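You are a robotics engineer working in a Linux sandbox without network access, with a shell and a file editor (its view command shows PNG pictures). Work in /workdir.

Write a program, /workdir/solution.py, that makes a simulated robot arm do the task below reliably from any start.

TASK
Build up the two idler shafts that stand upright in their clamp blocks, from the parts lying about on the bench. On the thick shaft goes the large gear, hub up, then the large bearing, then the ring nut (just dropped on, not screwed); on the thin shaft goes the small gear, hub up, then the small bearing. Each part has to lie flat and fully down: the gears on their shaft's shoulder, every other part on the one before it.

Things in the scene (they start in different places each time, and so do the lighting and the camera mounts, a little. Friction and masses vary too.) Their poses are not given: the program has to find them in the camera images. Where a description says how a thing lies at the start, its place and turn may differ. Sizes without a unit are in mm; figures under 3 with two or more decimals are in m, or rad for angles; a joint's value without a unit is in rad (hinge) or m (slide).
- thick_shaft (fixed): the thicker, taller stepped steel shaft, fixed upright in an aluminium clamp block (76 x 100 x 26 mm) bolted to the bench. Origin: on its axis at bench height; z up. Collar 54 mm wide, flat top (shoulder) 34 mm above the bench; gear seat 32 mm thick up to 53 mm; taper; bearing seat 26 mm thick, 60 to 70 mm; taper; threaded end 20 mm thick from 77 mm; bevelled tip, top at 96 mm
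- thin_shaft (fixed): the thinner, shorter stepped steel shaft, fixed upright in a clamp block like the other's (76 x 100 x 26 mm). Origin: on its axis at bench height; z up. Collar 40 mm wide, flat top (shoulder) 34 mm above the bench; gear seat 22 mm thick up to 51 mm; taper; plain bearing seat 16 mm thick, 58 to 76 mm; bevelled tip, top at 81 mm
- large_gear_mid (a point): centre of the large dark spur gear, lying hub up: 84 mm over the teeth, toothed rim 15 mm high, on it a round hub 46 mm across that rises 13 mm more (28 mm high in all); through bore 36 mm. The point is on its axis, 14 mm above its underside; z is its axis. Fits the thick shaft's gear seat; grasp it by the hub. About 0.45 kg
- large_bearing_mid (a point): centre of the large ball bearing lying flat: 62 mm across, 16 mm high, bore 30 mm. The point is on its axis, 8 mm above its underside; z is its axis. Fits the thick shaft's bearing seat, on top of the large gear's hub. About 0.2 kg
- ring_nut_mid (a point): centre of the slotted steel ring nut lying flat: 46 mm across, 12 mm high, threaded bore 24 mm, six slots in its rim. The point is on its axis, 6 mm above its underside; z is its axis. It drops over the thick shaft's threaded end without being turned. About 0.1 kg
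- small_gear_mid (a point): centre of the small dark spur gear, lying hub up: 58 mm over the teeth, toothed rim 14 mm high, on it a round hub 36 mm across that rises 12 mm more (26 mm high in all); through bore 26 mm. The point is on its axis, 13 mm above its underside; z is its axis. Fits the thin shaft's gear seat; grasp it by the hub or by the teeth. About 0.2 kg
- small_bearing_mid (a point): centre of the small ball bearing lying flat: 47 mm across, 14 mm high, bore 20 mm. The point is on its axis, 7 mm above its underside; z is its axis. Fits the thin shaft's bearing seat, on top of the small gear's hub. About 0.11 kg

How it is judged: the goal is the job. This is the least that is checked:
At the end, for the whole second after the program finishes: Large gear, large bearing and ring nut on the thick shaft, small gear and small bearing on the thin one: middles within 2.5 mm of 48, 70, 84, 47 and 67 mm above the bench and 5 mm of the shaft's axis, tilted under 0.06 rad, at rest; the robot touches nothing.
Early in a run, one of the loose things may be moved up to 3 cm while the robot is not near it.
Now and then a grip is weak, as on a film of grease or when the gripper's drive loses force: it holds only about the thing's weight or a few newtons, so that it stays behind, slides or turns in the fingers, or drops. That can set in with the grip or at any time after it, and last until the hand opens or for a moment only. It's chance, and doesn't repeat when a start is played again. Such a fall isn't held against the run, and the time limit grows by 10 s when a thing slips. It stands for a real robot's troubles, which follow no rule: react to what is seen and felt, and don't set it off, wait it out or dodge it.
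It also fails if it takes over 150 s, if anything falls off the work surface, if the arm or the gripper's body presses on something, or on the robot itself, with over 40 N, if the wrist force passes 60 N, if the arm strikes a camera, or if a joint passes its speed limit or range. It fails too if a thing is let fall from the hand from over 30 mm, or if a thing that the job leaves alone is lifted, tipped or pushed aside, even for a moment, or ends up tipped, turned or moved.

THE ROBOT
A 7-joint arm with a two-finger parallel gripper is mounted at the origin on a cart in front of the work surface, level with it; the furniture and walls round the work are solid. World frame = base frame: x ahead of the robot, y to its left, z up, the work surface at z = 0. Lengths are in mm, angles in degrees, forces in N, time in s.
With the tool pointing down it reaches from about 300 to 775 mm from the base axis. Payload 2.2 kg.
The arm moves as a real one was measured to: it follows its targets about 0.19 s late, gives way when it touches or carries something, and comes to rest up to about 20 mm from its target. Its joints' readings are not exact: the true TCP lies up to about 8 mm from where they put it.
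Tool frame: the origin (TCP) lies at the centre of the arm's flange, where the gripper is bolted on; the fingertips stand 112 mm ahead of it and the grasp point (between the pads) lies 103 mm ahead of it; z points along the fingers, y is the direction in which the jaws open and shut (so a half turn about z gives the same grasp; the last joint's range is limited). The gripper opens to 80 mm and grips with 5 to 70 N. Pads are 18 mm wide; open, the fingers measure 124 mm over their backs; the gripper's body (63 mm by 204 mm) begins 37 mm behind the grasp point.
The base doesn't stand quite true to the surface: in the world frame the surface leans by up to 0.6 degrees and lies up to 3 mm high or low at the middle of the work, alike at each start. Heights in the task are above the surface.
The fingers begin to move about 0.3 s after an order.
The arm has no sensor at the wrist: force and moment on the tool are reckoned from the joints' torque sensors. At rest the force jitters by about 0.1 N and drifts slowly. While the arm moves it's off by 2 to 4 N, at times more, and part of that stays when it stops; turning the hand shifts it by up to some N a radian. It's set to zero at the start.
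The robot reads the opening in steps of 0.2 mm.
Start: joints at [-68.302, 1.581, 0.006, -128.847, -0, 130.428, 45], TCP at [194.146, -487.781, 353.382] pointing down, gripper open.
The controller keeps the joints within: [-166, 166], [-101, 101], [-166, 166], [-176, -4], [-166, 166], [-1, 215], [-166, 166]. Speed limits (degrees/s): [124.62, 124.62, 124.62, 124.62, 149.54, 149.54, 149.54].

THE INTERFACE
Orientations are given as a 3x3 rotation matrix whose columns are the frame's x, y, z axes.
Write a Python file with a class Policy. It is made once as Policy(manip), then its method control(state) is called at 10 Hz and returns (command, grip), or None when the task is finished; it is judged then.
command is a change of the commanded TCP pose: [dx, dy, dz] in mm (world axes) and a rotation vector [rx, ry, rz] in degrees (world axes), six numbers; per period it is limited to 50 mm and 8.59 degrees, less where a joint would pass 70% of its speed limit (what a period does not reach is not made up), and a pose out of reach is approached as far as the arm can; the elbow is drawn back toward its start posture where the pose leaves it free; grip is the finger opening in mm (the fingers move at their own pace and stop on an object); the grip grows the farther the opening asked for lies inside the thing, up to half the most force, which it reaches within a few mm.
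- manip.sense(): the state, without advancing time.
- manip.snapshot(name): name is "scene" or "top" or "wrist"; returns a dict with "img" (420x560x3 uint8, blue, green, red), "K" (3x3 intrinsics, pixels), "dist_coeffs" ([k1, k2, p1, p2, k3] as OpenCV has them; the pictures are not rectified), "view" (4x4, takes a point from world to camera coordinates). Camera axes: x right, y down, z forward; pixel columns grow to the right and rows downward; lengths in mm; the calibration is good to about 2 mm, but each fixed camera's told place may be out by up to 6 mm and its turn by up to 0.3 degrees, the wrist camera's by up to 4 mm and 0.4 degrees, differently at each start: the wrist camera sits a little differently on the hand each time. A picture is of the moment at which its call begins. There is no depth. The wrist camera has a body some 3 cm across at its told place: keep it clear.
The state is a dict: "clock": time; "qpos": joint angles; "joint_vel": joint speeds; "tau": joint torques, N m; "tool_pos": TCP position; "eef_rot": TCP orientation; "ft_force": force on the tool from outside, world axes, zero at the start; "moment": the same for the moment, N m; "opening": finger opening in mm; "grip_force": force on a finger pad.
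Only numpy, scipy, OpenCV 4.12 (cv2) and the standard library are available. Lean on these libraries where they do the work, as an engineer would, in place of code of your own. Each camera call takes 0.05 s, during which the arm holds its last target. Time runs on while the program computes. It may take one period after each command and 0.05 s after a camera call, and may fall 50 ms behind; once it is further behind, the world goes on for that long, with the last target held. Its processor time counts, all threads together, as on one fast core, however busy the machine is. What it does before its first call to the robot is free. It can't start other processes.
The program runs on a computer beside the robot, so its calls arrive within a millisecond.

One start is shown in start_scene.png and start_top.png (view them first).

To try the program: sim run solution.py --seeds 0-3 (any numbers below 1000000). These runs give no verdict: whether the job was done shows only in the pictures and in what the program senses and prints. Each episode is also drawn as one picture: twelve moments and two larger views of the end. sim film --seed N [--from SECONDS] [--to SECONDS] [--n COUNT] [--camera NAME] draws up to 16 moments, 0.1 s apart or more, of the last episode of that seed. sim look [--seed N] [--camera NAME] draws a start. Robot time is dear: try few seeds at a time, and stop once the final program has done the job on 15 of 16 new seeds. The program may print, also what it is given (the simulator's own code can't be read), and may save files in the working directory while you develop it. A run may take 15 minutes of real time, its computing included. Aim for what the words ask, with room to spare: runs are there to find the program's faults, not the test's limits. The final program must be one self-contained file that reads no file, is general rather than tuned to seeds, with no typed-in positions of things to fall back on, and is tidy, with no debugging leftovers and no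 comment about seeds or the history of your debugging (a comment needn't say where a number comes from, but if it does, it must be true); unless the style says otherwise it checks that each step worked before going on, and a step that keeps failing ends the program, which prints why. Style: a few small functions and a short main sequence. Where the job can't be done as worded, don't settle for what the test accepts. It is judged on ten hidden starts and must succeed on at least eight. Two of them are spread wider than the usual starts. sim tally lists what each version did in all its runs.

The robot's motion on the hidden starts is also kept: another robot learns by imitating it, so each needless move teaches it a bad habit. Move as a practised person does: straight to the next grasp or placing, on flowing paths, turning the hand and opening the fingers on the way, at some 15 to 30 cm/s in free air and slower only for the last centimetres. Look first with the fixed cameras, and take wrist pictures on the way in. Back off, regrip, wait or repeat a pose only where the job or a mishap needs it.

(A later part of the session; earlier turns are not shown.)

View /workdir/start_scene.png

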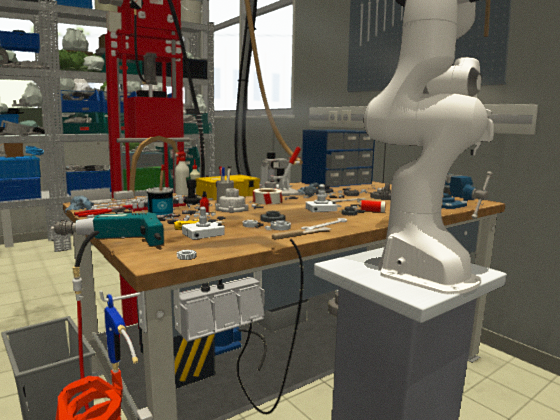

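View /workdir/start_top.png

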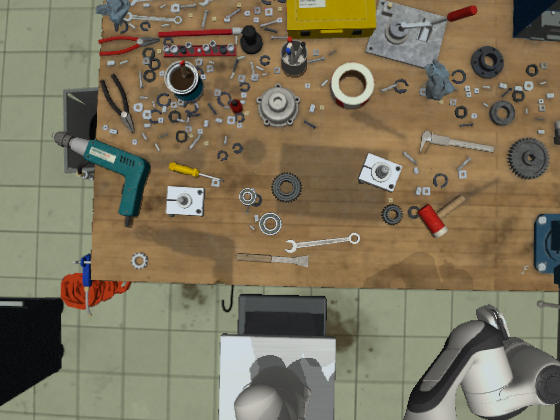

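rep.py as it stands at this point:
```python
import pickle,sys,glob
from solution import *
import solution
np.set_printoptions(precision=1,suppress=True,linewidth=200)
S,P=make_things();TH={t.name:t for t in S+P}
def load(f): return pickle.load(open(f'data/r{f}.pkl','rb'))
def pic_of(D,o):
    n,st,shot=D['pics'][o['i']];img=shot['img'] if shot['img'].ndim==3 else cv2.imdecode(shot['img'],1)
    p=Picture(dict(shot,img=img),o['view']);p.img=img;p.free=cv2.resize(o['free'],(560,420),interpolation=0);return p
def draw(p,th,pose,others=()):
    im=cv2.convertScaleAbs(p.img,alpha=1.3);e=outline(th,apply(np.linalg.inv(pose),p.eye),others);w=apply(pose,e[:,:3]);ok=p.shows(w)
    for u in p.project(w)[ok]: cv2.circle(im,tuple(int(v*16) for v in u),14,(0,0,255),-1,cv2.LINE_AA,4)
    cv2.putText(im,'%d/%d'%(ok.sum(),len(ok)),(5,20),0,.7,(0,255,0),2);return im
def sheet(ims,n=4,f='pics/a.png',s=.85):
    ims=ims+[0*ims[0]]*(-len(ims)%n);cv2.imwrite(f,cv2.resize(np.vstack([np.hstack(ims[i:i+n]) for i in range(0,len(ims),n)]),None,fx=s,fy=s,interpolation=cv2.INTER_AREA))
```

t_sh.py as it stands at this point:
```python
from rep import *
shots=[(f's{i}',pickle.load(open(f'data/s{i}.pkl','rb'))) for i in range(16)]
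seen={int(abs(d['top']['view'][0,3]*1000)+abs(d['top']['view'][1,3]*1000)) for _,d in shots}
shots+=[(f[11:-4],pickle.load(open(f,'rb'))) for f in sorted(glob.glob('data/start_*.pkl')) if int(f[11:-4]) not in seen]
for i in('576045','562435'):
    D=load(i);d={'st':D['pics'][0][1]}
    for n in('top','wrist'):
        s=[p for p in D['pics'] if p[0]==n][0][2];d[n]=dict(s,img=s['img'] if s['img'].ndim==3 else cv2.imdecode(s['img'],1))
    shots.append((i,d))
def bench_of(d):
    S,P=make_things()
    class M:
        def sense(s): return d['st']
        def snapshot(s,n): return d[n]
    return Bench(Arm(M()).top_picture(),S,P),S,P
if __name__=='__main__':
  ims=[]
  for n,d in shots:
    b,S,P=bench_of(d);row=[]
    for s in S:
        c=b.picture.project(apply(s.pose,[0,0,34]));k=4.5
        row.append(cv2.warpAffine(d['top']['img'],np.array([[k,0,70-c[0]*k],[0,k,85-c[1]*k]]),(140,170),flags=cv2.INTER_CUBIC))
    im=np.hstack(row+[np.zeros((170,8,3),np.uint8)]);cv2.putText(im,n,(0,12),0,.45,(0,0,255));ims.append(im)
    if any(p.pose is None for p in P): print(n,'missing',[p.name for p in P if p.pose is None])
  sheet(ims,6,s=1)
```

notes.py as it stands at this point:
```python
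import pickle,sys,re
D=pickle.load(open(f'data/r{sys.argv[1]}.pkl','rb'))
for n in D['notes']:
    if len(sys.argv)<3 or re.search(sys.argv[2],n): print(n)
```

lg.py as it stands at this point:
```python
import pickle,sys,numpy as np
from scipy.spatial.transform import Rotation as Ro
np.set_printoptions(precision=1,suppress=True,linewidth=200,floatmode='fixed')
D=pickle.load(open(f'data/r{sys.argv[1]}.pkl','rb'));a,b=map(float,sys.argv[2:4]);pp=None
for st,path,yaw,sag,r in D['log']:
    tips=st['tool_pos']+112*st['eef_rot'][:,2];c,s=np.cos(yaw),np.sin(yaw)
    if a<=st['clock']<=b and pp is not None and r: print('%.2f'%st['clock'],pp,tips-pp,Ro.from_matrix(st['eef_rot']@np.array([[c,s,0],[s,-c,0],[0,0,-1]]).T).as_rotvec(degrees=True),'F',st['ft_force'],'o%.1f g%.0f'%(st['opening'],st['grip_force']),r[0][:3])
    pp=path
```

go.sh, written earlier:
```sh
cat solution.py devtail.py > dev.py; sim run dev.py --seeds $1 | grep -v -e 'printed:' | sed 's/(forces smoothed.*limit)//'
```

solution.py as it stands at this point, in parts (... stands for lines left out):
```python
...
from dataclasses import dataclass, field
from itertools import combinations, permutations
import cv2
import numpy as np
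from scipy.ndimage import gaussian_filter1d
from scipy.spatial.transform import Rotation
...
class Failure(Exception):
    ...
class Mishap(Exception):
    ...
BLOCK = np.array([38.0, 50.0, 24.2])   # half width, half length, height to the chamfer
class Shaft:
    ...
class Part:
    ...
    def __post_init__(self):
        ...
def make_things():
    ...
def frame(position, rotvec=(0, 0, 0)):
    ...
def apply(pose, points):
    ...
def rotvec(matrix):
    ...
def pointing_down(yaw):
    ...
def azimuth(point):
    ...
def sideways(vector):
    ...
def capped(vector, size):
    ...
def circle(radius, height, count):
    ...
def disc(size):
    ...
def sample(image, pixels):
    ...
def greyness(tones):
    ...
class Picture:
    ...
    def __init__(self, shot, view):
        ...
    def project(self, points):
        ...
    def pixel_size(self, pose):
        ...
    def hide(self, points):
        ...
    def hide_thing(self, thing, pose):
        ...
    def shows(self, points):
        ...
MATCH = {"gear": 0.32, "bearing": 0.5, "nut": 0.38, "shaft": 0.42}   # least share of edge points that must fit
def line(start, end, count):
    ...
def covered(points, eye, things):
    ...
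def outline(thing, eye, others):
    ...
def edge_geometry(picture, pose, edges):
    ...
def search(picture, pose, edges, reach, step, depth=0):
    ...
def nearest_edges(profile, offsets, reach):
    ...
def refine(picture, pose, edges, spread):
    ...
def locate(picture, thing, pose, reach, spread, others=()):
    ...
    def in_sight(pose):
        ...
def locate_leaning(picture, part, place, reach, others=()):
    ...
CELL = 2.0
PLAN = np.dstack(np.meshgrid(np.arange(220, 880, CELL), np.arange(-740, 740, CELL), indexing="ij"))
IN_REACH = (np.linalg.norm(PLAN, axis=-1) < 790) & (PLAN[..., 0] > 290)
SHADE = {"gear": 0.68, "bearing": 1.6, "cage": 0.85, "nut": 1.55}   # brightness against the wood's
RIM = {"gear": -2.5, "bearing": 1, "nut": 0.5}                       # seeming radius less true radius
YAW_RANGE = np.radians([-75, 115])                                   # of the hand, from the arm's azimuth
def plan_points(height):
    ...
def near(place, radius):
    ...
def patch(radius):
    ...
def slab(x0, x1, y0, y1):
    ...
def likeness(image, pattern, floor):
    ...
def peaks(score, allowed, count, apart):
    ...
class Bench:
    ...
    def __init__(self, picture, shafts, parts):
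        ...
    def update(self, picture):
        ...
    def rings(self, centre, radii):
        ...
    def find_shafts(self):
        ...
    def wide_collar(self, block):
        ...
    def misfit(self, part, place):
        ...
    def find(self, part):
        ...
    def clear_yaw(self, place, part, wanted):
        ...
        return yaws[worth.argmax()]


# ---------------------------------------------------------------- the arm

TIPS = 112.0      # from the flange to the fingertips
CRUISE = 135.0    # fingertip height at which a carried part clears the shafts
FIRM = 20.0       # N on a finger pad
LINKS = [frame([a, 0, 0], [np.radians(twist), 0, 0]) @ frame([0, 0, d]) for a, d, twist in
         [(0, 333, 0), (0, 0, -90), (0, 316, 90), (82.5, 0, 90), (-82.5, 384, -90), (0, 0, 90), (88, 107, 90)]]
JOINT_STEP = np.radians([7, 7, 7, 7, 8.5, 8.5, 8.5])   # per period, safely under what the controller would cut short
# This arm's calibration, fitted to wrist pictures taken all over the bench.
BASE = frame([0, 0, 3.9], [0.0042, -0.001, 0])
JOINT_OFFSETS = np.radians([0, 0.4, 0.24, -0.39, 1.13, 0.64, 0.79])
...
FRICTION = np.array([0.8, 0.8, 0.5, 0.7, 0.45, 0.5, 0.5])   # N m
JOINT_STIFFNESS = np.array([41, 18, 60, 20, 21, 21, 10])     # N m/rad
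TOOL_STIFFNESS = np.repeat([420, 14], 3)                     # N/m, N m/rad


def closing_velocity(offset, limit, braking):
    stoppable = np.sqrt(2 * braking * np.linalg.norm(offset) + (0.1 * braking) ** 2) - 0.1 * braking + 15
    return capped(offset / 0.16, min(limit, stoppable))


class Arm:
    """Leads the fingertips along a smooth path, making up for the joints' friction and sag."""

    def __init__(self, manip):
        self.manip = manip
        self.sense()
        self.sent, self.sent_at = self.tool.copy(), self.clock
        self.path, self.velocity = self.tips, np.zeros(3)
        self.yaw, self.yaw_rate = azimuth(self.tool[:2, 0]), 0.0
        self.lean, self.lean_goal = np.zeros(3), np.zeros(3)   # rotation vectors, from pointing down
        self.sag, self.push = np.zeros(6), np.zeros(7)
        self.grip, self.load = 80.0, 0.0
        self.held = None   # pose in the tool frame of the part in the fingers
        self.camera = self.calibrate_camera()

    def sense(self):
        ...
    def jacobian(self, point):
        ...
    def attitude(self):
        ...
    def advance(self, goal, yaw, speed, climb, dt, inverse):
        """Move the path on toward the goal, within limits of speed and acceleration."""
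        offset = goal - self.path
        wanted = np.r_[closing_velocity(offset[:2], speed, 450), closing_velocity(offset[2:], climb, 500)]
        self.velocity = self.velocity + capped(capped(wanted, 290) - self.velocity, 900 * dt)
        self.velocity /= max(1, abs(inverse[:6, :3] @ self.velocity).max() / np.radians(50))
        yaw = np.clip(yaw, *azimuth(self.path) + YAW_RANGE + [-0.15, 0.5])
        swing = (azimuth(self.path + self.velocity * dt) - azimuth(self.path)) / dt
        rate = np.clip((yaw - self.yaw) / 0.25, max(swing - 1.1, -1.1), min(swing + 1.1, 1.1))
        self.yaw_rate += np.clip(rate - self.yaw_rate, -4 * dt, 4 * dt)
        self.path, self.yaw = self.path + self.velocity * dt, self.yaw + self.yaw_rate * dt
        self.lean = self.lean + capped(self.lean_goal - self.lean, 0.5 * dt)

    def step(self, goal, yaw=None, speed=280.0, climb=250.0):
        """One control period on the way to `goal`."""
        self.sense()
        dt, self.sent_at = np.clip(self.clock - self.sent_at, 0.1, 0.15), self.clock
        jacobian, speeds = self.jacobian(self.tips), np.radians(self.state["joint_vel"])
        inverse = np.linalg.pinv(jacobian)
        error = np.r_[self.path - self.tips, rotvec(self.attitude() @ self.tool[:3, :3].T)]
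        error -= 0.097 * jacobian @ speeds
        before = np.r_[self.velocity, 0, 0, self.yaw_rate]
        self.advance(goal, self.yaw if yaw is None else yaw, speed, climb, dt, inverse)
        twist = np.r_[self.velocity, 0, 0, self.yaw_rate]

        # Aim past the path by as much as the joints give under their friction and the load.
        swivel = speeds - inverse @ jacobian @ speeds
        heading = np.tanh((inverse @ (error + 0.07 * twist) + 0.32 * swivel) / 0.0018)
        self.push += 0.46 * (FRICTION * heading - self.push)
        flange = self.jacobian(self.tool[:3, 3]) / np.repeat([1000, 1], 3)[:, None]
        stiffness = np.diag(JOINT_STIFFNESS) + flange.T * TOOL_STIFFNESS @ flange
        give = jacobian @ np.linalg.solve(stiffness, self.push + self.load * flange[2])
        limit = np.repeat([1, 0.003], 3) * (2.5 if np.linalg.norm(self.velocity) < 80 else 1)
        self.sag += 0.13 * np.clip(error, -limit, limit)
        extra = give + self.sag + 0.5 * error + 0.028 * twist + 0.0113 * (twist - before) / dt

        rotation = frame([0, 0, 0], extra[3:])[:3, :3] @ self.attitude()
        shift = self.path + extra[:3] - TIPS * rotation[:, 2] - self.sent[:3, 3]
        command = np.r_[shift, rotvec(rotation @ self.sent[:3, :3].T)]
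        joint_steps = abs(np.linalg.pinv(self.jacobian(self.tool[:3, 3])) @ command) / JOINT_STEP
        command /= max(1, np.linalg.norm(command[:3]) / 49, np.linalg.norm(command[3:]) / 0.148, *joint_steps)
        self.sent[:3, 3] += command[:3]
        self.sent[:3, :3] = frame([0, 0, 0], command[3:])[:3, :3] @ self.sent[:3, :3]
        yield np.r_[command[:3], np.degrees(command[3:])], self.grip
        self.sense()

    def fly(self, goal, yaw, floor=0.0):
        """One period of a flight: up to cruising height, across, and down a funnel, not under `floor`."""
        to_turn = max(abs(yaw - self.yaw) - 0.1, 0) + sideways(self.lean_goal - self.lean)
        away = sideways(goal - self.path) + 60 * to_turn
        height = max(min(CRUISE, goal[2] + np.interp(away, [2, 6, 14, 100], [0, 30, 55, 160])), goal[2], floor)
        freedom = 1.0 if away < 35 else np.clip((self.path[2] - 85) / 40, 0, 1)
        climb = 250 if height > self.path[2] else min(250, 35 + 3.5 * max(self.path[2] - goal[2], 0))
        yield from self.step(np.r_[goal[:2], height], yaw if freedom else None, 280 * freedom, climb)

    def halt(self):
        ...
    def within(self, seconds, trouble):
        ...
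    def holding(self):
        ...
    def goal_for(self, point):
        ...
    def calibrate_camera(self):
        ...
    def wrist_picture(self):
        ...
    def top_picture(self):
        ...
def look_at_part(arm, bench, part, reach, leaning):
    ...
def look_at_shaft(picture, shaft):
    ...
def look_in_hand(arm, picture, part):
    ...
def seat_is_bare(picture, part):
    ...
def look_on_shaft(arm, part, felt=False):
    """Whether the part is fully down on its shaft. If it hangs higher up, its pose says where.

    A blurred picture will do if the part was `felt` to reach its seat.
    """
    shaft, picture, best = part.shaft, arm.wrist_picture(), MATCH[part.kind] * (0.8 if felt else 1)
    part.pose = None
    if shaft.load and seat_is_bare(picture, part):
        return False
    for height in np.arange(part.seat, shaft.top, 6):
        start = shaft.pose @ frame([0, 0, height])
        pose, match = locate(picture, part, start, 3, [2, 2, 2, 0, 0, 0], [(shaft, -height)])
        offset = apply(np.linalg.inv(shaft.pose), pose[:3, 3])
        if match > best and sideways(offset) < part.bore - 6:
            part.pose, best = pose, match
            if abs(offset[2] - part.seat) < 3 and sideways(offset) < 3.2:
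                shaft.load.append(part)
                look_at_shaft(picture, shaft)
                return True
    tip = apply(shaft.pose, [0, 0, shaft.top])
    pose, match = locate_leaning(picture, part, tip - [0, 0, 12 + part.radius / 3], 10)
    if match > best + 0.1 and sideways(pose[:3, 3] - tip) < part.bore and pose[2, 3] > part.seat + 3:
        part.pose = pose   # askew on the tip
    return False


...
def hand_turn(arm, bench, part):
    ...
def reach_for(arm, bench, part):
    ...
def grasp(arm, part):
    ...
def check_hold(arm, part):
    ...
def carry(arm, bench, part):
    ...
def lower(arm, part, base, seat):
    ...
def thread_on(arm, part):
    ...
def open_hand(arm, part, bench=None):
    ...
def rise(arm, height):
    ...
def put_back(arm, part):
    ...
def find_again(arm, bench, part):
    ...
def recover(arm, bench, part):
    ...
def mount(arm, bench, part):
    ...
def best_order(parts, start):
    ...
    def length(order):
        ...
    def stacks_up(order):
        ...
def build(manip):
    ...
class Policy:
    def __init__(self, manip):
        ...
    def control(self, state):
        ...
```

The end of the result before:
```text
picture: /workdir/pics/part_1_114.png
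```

```bash
cd /workdir && cat > t_tr.py <<'E'
from rep import *
def fk(q):
    T=BASE
    for l,a in zip(LINKS,np.radians(q)+JOINT_OFFSETS): T=T@l@frame([0,0,0],[0,0,a])
    return apply(T,[0,0,112])
for i in sys.argv[1:] or '562435 537766 522982 542362 534099 530007 525482 545830 547466 517517 529125 526624'.split():
    L=load(i)['log'];t=np.array([l[0]['clock'] for l in L]);path=np.array([l[1] for l in L]);tips=np.array([fk(l[0]['qpos']) for l in L]);q=np.array([l[0]['qpos'] for l in L])
    v=np.diff(path,axis=0)/np.clip(np.diff(t),.1,.15)[:,None];out=[]
    for lag in(0.03,.05,.08):
        e=np.linalg.norm((path[1:-1]-lag*v[:-1]-tips[2:])[:,:2],axis=1);slow=np.linalg.norm(v[:-1],axis=1)<80;out.append('%.1f/%.1f/%.1f'%(np.percentile(e,95),e.max(),e[slow].max()))
    print(i,*out,'rmin %.0f'%np.hypot(*path.T[:2]).min(),'q3',q[:,2].min().round(),q[:,2].max().round(),'q4',q[:,3].min().round(),q[:,3].max().round(),'q7',q[:,6].min().round(),q[:,6].max().round())
E
python3 t_tr.py; cat > t_r.py <<'E'
from t_sh import *
R=np.array([[sideways(x.pose[:3,3]) for x in sum(bench_of(d)[1:],[])] for n,d in shots]);print(np.sort(R,0)[[0,1,-2,-1]])
E
python3 t_r.py
```

```text
562435 33.0/49.8/14.7 28.5/47.1/14.1 22.2/42.9/13.1 rmin 460 q3 -2.0 13.0 q4 -145.0 -101.0 q7 -43.0 130.0
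537766 29.4/38.5/18.4 24.0/34.8/17.5 18.7/29.2/16.2 rmin 383 q3 -9.0 25.0 q4 -159.0 -97.0 q7 -63.0 45.0
522982 32.6/40.7/23.3 28.6/37.2/22.0 23.7/31.8/20.0 rmin 369 q3 -9.0 33.0 q4 -162.0 -91.0 q7 13.0 135.0
542362 34.2/40.9/23.3 29.5/37.2/21.9 23.4/31.7/19.7 rmin 393 q3 -9.0 26.0 q4 -157.0 -84.0 q7 -67.0 131.0
534099 29.7/34.7/23.6 25.0/31.9/22.1 18.1/27.7/19.8 rmin 447 q3 -5.0 10.0 q4 -148.0 -101.0 q7 -50.0 121.0
530007 37.5/44.4/17.5 33.4/40.8/16.7 26.8/35.4/15.7 rmin 405 q3 -14.0 15.0 q4 -155.0 -84.0 q7 -67.0 123.0
525482 36.7/43.7/20.2 32.6/40.0/18.9 26.2/34.5/16.8 rmin 399 q3 -10.0 15.0 q4 -156.0 -89.0 q7 -18.0 121.0
545830 32.4/39.4/16.0 28.1/35.7/15.2 22.5/30.1/14.0 rmin 398 q3 -13.0 18.0 q4 -156.0 -105.0 q7 -18.0 97.0
547466 34.9/54.8/17.8 30.4/51.1/16.3 24.5/45.6/14.0 rmin 401 q3 -14.0 13.0 q4 -155.0 -85.0 q7 -33.0 125.0
517517 33.3/41.7/24.6 28.4/38.0/23.1 22.7/32.4/20.9 rmin 384 q3 -16.0 28.0 q4 -159.0 -85.0 q7 -73.0 132.0
529125 32.8/45.4/18.8 29.0/41.7/17.8 23.0/36.3/16.3 rmin 419 q3 -8.0 15.0 q4 -152.0 -75.0 q7 -44.0 57.0
526624 71.4/76.0/43.6 65.8/70.4/43.5 57.6/62.1/43.5 rmin 271 q3 0.0 126.0 q4 -174.0 -129.0 q7 -5.0 46.0
[[538.9 565.6 421.  419.5 424.9 422.9 417.8]
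 [548.4 572.6 428.4 425.6 426.5 430.2 437.3]
 [715.8 716.4 651.2 658.  656.4 628.1 678.6]
 [716.9 717.2 684.  666.4 662.6 656.  708.3]]
```

```bash
cd /workdir && cat > t_tr.py <<'E'
from rep import *
def fk(q):
    T=BASE
    for l,a in zip(LINKS,np.radians(q)+JOINT_OFFSETS): T=T@l@frame([0,0,0],[0,0,a])
    return apply(T,[0,0,112])
for i in sys.argv[1:] or '562435 537766 522982 542362 534099 530007 525482 545830 547466 517517 529125 526624'.split():
    L=load(i)['log'];t=np.array([l[0]['clock'] for l in L]);path=np.array([l[1] for l in L]);tips=np.array([fk(l[0]['qpos']) for l in L]);q=np.array([l[0]['qpos'] for l in L])
    pred=np.array([fk(l[0]['qpos']+.097*l[0]['joint_vel']) for l in L])
    v=np.diff(path,axis=0)/np.clip(np.diff(t),.1,.15)[:,None]
    e=np.linalg.norm((path[1:-1]-pred[2:])[:,:2],axis=1);vs=np.linalg.norm(v[:-1,:2],axis=1);down=v[:-1,2]<-20
    print(i,'all %.1f/%.1f'%(np.percentile(e,95),e.max()),'down %.1f/%.1f'%(np.percentile(e[down],95),e[down].max()),'down slow %.1f/%.1f'%(np.percentile(e[down&(vs<60)],95),e[down&(vs<60)].max()),'slow %.1f/%.1f'%(np.percentile(e[vs<30],95),e[vs<30].max()),'rmin %.0f'%np.hypot(*path.T[:2]).min(),'q3',q[:,2].min().round(),q[:,2].max().round())
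E
python3 t_tr.py
```

```text
562435 all 19.7/40.2 down 17.3/21.6 down slow 6.4/10.0 slow 9.1/11.7 rmin 460 q3 -2.0 13.0
537766 all 16.5/24.9 down 16.6/19.7 down slow 8.6/14.0 slow 8.6/12.5 rmin 383 q3 -9.0 25.0
522982 all 20.1/25.6 down 17.2/21.8 down slow 7.1/8.9 slow 8.6/11.9 rmin 369 q3 -9.0 33.0
542362 all 20.4/25.9 down 17.5/24.1 down slow 7.4/8.8 slow 8.4/11.4 rmin 393 q3 -9.0 26.0
534099 all 17.8/23.4 down 16.3/22.5 down slow 8.4/9.3 slow 8.4/11.4 rmin 447 q3 -5.0 10.0
530007 all 21.3/28.3 down 16.2/22.1 down slow 8.0/9.3 slow 9.4/12.5 rmin 405 q3 -14.0 15.0
525482 all 20.9/26.9 down 17.6/22.0 down slow 6.6/12.3 slow 9.1/12.3 rmin 399 q3 -10.0 15.0
545830 all 18.6/23.3 down 16.8/19.9 down slow 8.7/9.5 slow 9.2/12.5 rmin 398 q3 -13.0 18.0
547466 all 20.9/35.4 down 17.1/23.4 down slow 9.4/10.3 slow 9.6/11.8 rmin 401 q3 -14.0 13.0
517517 all 18.9/24.4 down 16.2/20.3 down slow 9.4/10.7 slow 9.4/11.2 rmin 384 q3 -16.0 28.0
529125 all 20.1/29.1 down 16.9/19.2 down slow 7.6/9.7 slow 8.6/11.9 rmin 419 q3 -8.0 15.0
526624 all 54.1/59.8 down 52.9/54.4 down slow 51.4/52.3 slow 43.1/57.3 rmin 271 q3 0.0 126.0
```

```bash
cd /workdir && cat >> t_tr.py <<'E'
    sp=np.maximum(np.linalg.norm(v[:-1],axis=1),np.linalg.norm(pred-tips,axis=1)[2:]/.097)
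    for a,b in((5,.1),(6,.1),(7,.1)):
        x=np.maximum(e-a-b*sp,0);print('     ',a,b,'n',(x>0).sum(),'max %.1f sum %.1f'%(x.max(),x.sum()),end='')
    print()
E
python3 t_tr.py | grep -v all
```

```text
      5 0.1 n 6 max 6.3 sum 20.9      6 0.1 n 6 max 5.3 sum 14.9      7 0.1 n 4 max 4.3 sum 9.9
      5 0.1 n 1 max 7.1 sum 7.1      6 0.1 n 1 max 6.1 sum 6.1      7 0.1 n 1 max 5.1 sum 5.1
      5 0.1 n 3 max 5.2 sum 6.8      6 0.1 n 2 max 4.2 sum 4.5      7 0.1 n 1 max 3.2 sum 3.2
      5 0.1 n 1 max 1.8 sum 1.8      6 0.1 n 1 max 0.8 sum 0.8      7 0.1 n 0 max 0.0 sum 0.0
      5 0.1 n 7 max 3.6 sum 11.5      6 0.1 n 5 max 2.6 sum 5.4      7 0.1 n 1 max 1.6 sum 1.6
      5 0.1 n 5 max 4.5 sum 10.8      6 0.1 n 4 max 3.5 sum 6.5      7 0.1 n 3 max 2.5 sum 3.0
      5 0.1 n 8 max 4.4 sum 13.8      6 0.1 n 4 max 3.4 sum 7.9      7 0.1 n 2 max 2.4 sum 4.5
      5 0.1 n 2 max 4.2 sum 6.1      6 0.1 n 2 max 3.2 sum 4.1      7 0.1 n 1 max 2.2 sum 2.2
      5 0.1 n 12 max 9.5 sum 44.0      6 0.1 n 9 max 8.5 sum 33.9      7 0.1 n 8 max 7.5 sum 25.7
      5 0.1 n 3 max 4.0 sum 6.8      6 0.1 n 3 max 3.0 sum 3.8      7 0.1 n 1 max 2.0 sum 2.0
      5 0.1 n 4 max 6.6 sum 17.1      6 0.1 n 3 max 5.6 sum 13.5      7 0.1 n 3 max 4.6 sum 10.5
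      5 0.1 n 127 max 34.5 sum 2829.5      6 0.1 n 127 max 33.5 sum 2702.5      7 0.1 n 125 max 32.5 sum 2577.3
```

```bash
cd /workdir && python3 - <<'E'
s=open('solution.py').read()
def rep(a,b):
    global s
    assert s.count(a)==1,a
    s=s.replace(a,b)
rep('''FIRM = 20.0 ''','''NEAREST = 400.0   # to the base's axis that the hand passes, so that the elbow stays clear of its limit
FIRM = 20.0 ''')
rep('''class Arm:
''','''def round_the_base(start, offset):
    """The level offset to a goal, turned outward as far as needed to skirt the arm's base."""
    radius, keep = sideways(start), min(NEAREST, sideways(start + offset))
    if sideways(offset) < 50 or offset @ offset < radius ** 2 - keep ** 2:
        return offset
    inward = np.arctan2(start[1] * offset[0] - start[0] * offset[1], -start @ offset)
    turn = np.copysign(max(np.arcsin(min(keep / radius, 1)) - abs(inward), 0), inward)
    return frame([0, 0, 0], [0, 0, turn])[:2, :2] @ offset


class Arm:
''')
rep('''        wanted = np.r_[closing_velocity(offset[:2], speed, 450), closing_velocity(offset[2:], climb, 500)]
''','''        across = round_the_base(self.path[:2], offset[:2])
        wanted = np.r_[closing_velocity(across, speed, 450), closing_velocity(offset[2:], climb, 500)]
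''')
rep('''        self.sag, self.push = np.zeros(6), np.zeros(7)
''','''        self.sag, self.push = np.zeros(6), np.zeros(7)
        self.astray = np.zeros(2)   # how much farther off the path the fingertips are than lag explains
''')
rep('''        before = np.r_[self.velocity, 0, 0, self.yaw_rate]
''','''        pace = max(np.linalg.norm(self.velocity), np.linalg.norm(jacobian[:3] @ speeds))
        self.astray = error[:2] - capped(error[:2], 7 + 0.1 * pace)
        before = np.r_[self.velocity, 0, 0, self.yaw_rate]
''')
rep('''        extra = give + self.sag''','''        self.sag[:2] += 0.25 * self.astray
        extra = give + self.sag''')
rep('''        height = max(min(CRUISE, goal[2] + np.interp''','''        if sideways(self.astray) > 3:
            floor = max(floor, min(self.path[2], CRUISE))
        height = max(min(CRUISE, goal[2] + np.interp''')
rep('''            if abs(offset[2] - part.seat) < 3 and sideways(offset) < 3.2:
''','''            if max(abs(offset[2] - part.seat), sideways(offset)) < (4.5 if felt else 3.2):
''')
open('solution.py','w').write(s)
E
python3 - <<'E'
from solution import *
for a,b in [((194,-488),(334,346)),((334,346),(194,-488)),((300,-200),(300,200)),((600,0),(380,0)),((420,-300),(420,300)),((340,0),(300,400))]:
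    p=np.array(a,float);b=np.array(b,float);r=[];L=0
    while sideways(b-p)>1 and L<3000: d=capped(round_the_base(p,b-p),10);p+=d;L+=sideways(d);r.append(sideways(p))
    print(a,b,round(min(r)),round(L),round(sideways(b-np.array(a))))
E
(cat solution.py devtail.py; echo "_END=9;NEAREST=0.0") > dev.py && sim run dev.py --seeds 114; python3 notes.py 526624 | tail -n +5;  python3 lg.py 526624 3.3 5.6; sh go.sh 114; python3 t_tr.py 526624
```

```text
(194, -488) [334. 346.] 400 888 846
(334, 346) [ 194. -488.] 400 888 846
(300, -200) [300. 200.] 360 424 400
(600, 0) [380.   0.] 380 220 220
(420, -300) [420. 300.] 420 600 600
(340, 0) [300. 400.] 340 402 402
seed 114: ran (10.38 s, 0.28 s of it while the program computed)
  peaks (forces smoothed over 0.04 s; joint_speed as a share of its limit): {'wrist_N': 11.94, 'joint_speed': 0.68}
  printed:
    7.6 s, small gear: the fingers met something on the way down
    id 526624 t 9.1
seed 114 drawn, picture: /workdir/pics/film_88_114.png
1 run
0.38 > reach_for
3.43 look_at_part small gear [334.  345.7   0.1] tilt 0.0 0.73
3.68 look_at_part small gear [333.9 345.6   0.1] tilt 0.0 0.71
3.93 look_at_part small gear [333.9 345.6   0.2] tilt 0.0 0.68
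4.18 look_at_part small gear [333.9 345.3   0.3] tilt 0.0 0.72
4.43 look_at_part small gear [333.9 345.5   0.6] tilt 0.0 0.71
4.68 look_at_part small gear [333.7 345.5   0.8] tilt 0.0 0.56
7.58 > recover
7.58 > reach_for
8.03 look_at_part small gear [336.  359.    1.1] tilt 0.0 0.66
8.28 look_at_part small gear [336.4 359.    1.4] tilt 0.0 0.66
8.53 look_at_part small gear [336.4 359.    1.6] tilt 0.0 0.67
8.78 look_at_part small gear [336.5 358.9   1.9] tilt 0.0 0.66
3.38 [321.4 296.5 135.0] [-10.5 -56.0   6.2] [-1.8 -0.9  0.3] F [-0.8  2.8 -1.7] o54.0 g0 [  1.3  15.8 -22.8]
3.53 [325.5 322.2 115.6] [ -7.4 -54.0  25.6] [-1.8 -1.0  0.3] F [-0.7  3.9  0.9] o54.0 g0 [  5.7  19.0 -19.3]
3.63 [329.8 334.1 101.3] [ -7.6 -53.9  33.0] [-1.6 -1.2  0.2] F [-0.3  3.0  1.7] o54.0 g0 [ 3.3 19.5 14.6]
3.78 [334.0 345.7  98.8] [ -7.9 -48.3  10.1] [-2.2 -0.7  0.5] F [-1.2  2.7 -2.7] o54.0 g0 [-2.0 -4.5 -1.4]
3.88 [333.9 345.6  98.8] [ -4.3 -35.6   4.7] [-2.0 -0.5  0.2] F [-1.3  2.8 -2.4] o54.0 g0 [  0.9  -0.3 -10.7]
4.03 [333.9 345.6  98.8] [  0.7 -20.0  10.8] [-1.0 -1.1  0.2] F [-0.1  3.7  0.1] o54.0 g0 [  1.4   0.1 -23.3]
4.13 [333.9 345.6  89.8] [  0.5 -18.1  18.6] [-0.9 -1.1  0.4] F [-1.2  4.0  0.6] o54.0 g0 [ -0.1   2.0 -30.3]
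4.28 [333.9 345.6  56.3] [ -0.1 -20.7  33.8] [-1.9 -1.1  0.6] F [-1.9  2.1 -0.5] o54.0 g0 [ 0.3 -0.4 -7.9]
4.38 [333.9 345.4  39.6] [ -2.1 -19.0  33.3] [-1.5 -0.7 -0.2] F [-1.3  3.1 -0.8] o54.0 g0 [  2.2  -1.0 -12.1]
4.53 [333.9 345.3  22.9] [ -3.8 -17.6  25.9] [-0.8 -0.1 -0.2] F [-1.0  2.4 -0.6] o54.0 g0 [-0.4  1.9 -2.4]
4.63 [333.9 345.5  19.9] [ -1.4 -19.2  20.6] [-1.1 -0.2  0.1] F [-0.0  2.6  0.3] o54.0 g0 [-1.6  1.8 -8.3]
4.78 [333.9 345.5  18.2] [  1.6 -19.4  14.0] [-1.5 -0.6  0.3] F [-0.9  2.5  0.0] o54.0 g0 [-0.0  1.0 -0.0]
4.88 [333.8 345.5  18.3] [  0.8 -17.1   9.4] [-1.4 -0.5  0.3] F [-0.3  3.1  0.4] o54.0 g0 [ 1.9 -0.7  0.7]
4.98 [333.7 345.5  18.3] [  0.0 -15.0   6.2] [-1.3 -0.4  0.4] F [-0.3  0.5  7.5] o54.0 g3 [-0.8  0.5 -1.8]
5.08 [333.7 345.5  18.3] [  1.0 -14.0   6.3] [-1.2 -0.5  0.5] F [-0.9  1.9  2.3] o54.0 g1 [-0.4  2.1  0.0]
5.18 [333.7 345.5  18.3] [  1.5 -13.8   6.2] [-1.2 -0.5  0.5] F [-1.3  1.1  3.5] o54.0 g2 [-0.0  1.7 -0.4]
5.28 [333.7 345.5  18.3] [  1.7 -13.3   6.2] [-1.1 -0.5  0.5] F [-1.1  1.0  3.0] o54.0 g1 [-0.1  1.2 -0.3]
5.38 [333.7 345.5  18.3] [  2.0 -12.3   6.2] [-1.1 -0.5  0.6] F [-1.1  1.2  3.5] o54.0 g2 [-0.3  0.2 -0.4]
5.48 [333.7 345.5  18.3] [  2.4 -11.0   6.1] [-1.0 -0.6  0.7] F [-0.9  1.1  3.5] o54.0 g2 [-0.3  0.1 -0.3]
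5.58 [333.7 345.5  18.3] [ 2.7 -9.9  6.1] [-1.0 -0.7  0.8] F [-1.0  1.2  3.6] o54.0 g2 [-0.3  0.5 -0.3]
seed 114: ran (36.87 s, 0.52 s of it while the program computed)
  peaks : {'wrist_N': 7.35, 'joint_speed': 0.5}
    id 526624 t 35.6
seed 114 drawn, picture: /workdir/pics/film_89_114.png
1 run
526624 all 20.0/26.0 down 16.3/22.1 down slow 7.4/11.5 slow 10.0/11.5 rmin 400 q3 -9.0 37.0
      5 0.1 n 4 max 7.2 sum 21.9      6 0.1 n 4 max 6.2 sum 17.9      7 0.1 n 4 max 5.2 sum 13.9
```

```bash
cd /workdir && python3 - <<'E'
s=open('solution.py').read()
def rep(a,b):
    global s
    assert s.count(a)==1,a
    s=s.replace(a,b)
rep('''        self.astray = np.zeros(2)   # how much farther off the path the fingertips are than lag explains
''','''        self.astray = False   # farther off the path than lag explains, as after meeting a joint's limit
''')
rep('''        self.astray = error[:2] - capped(error[:2], 7 + 0.1 * pace)
''','''        off_path = error[:2] - 0.07 * self.velocity[:2]
        self.astray = sideways(off_path) > (3 if self.astray else 18 + 0.06 * pace)
''')
rep('''        self.sag[:2] += 0.25 * self.astray
''','''        if self.astray:
            self.sag[:2] += 0.15 * off_path
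''')
rep('''        if sideways(self.astray) > 3:''','''        if self.astray:''')
open('solution.py','w').write(s)
E
sed -i '/^    sp=/,$d' t_tr.py; cat >> t_tr.py <<'E'
    sp=np.maximum(np.linalg.norm(v[:-1],axis=1),np.linalg.norm(pred-tips,axis=1)[2:]/.097)
    print('   margin %.1f'%(18+.06*sp-np.linalg.norm((path[1:-1]-pred[2:]-.07*v[:-1])[:,:2],axis=1)).min(),end='')
E
python3 t_tr.py | grep -o 'margin [-0-9.]*' | tr '\n' ' '
(cat solution.py devtail.py; echo "_END=8;NEAREST=0.0") > dev.py && sim run dev.py --seeds 114; python3 notes.py 526624 | tail -n +5;  python3 lg.py 526624 3.0 5.6
```

```text
margin 7.0537766 margin 7.1522982 margin 10.9542362 margin 13.0534099 margin 11.0530007 margin 11.9525482 margin 10.0545830 margin 8.8547466 margin 8.0517517 margin 11.7529125 margin 9.3526624 margin 9.4 seed 114: ran (9.39 s, 0.19 s of it while the program computed)
  peaks (forces smoothed over 0.04 s; joint_speed as a share of its limit): {'wrist_N': 4.28, 'joint_speed': 0.68}
  printed:
    id 526624 t 8.1
seed 114 drawn, picture: /workdir/pics/film_90_114.png
1 run
0.29 > reach_for
3.34 look_at_part small gear [334.  345.6   0.1] tilt 0.0 0.71
3.59 look_at_part small gear [333.9 345.6   0.1] tilt 0.0 0.71
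3.84 look_at_part small gear [334.  345.2   0.2] tilt 0.0 0.75
4.09 look_at_part small gear [334.  345.2   0.3] tilt 0.0 0.75
4.34 look_at_part small gear [334.  345.1   0.3] tilt 0.0 0.75
4.59 look_at_part small gear [334.1 345.1   0.4] tilt 0.0 0.75
4.84 look_at_part small gear [334.  345.1   0.4] tilt 0.0 0.77
5.09 look_at_part small gear [334.1 345.1   0.5] tilt 0.0 0.72
5.34 look_at_part small gear [334.1 345.1   0.6] tilt 0.0 0.73
5.59 look_at_part small gear [334.  345.1   0.6] tilt 0.0 0.74
5.84 look_at_part small gear [334.  345.5   0.7] tilt 0.0 0.74
6.09 look_at_part small gear [333.8 345.6   1.1] tilt 0.0 0.53
7.09 > grasp
7.69 grasped 35.64 [ -0.2   0.  132.2] tipz 21.3 yaw 1
7.69 > carry
3.09 [314.1 250.2 135.0] [ -9.8 -61.9   7.4] [-1.3 -1.5  0.1] F [-2.4  2.9  0.3] o54.0 g0 [ 5.8 21.3  0.9]
3.19 [318.1 275.5 135.0] [-11.6 -56.5   6.1] [-1.4 -1.0  0.2] F [ 0.2  2.7 -0.4] o54.0 g0 [ 3.9 17.2  0.6]
3.29 [321.4 296.5 135.0] [-10.6 -50.9   5.6] [-1.8 -0.8  0.3] F [-1.4  3.1 -2.1] o54.0 g0 [ 1.0 21.1 -0.1]
3.44 [325.4 321.7 135.0] [ -5.9 -46.4   6.1] [-1.8 -1.0  0.3] F [-0.9  2.6 -1.9] o54.0 g0 [ 7.1 19.2 -0.2]
3.54 [329.7 333.7 135.0] [ -6.6 -44.8   6.3] [-1.5 -0.8  0.2] F [-0.8  2.0 -0.2] o54.0 g0 [0.7 8.5 0.8]
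3.69 [333.7 344.9 135.0] [ -5.6 -32.5   5.3] [-1.4 -0.6  0.2] F [-1.3  3.7 -0.5] o54.0 g0 [-1.7 -5.1 -0.0]
3.79 [333.9 345.3 135.0] [ -2.4 -21.7   5.7] [-1.4 -0.7  0.3] F [-0.9  3.8 -1.0] o54.0 g0 [ 1.7  7.3 -0.8]
3.94 [333.9 345.6 135.0] [  0.0 -17.2   6.7] [-1.5 -0.9  0.3] F [-0.9  2.3 -0.7] o54.0 g0 [ 0.7  3.6 -0.4]
4.04 [333.9 345.3 135.0] [ -0.0 -15.9   6.3] [-1.5 -0.8  0.3] F [-0.9  2.4 -0.8] o54.0 g0 [ 0.3 -0.4  1.1]
4.19 [334.0 345.2 135.0] [  0.2 -10.9   4.8] [-1.4 -0.6  0.3] F [-0.7  3.8 -0.4] o54.0 g0 [ 0.2 -0.6 -0.3]
4.29 [334.0 345.2 135.0] [ 1.1 -9.1  5.0] [-1.4 -0.7  0.4] F [-1.3  3.3 -0.8] o54.0 g0 [-0.9  1.8 -0.9]
4.44 [334.0 345.2 135.0] [ 2.1 -8.6  5.7] [-1.4 -0.8  0.8] F [-1.3  2.9 -1.0] o54.0 g0 [-0.3  1.5 -0.3]
4.54 [334.0 345.2 135.0] [ 1.9 -8.0  5.6] [-1.2 -0.6  0.7] F [-0.9  2.6 -0.4] o54.0 g0 [0.6 0.7 0.4]
4.69 [334.0 345.1 135.0] [ 0.9 -6.8  4.6] [-1.2 -0.5  0.5] F [-0.4  3.1 -0.5] o54.0 g0 [ 1.3 -0.3 -0.2]
4.79 [334.0 345.1 135.0] [ 0.7 -5.9  4.4] [-1.3 -0.5  0.6] F [-0.9  2.9 -0.3] o54.0 g0 [-0.5  0.8 -0.2]
4.94 [334.1 345.1 135.0] [ 1.5 -5.1  4.1] [-1.3 -0.6  1.1] F [-0.0  3.3 -0.2] o54.0 g0 [-0.6  1.2 -0.1]
5.04 [334.1 345.1 135.0] [ 1.8 -4.9  4.0] [-1.2 -0.5  1.1] F [-0.0  2.5  0.0] o54.0 g0 [ 0.3  0.1 -0.4]
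5.19 [334.0 345.1 135.0] [ 1.6 -4.1  4.0] [-1.1 -0.3  0.7] F [-0.4  2.2 -0.3] o54.0 g0 [ 0.7 -0.5 -0.4]
5.29 [334.1 345.1 135.0] [ 1.5 -3.4  3.8] [-1.2 -0.4  1.0] F [-0.7  2.3 -0.2] o54.0 g0 [  0.1  -0.4 -27.9]
5.44 [334.1 345.1 114.8] [ 1.6 -2.7 23.2] [-1.1 -0.4  1.5] F [-1.0  2.6  1.4] o54.0 g0 [  0.4   0.2 -28.2]
5.54 [334.1 345.1  94.8] [ 1.6 -1.3 34.9] [-1.0 -0.5  1.4] F [-1.2  2.6  1.2] o54.0 g0 [  1.1  -1.3 -22.8]
```

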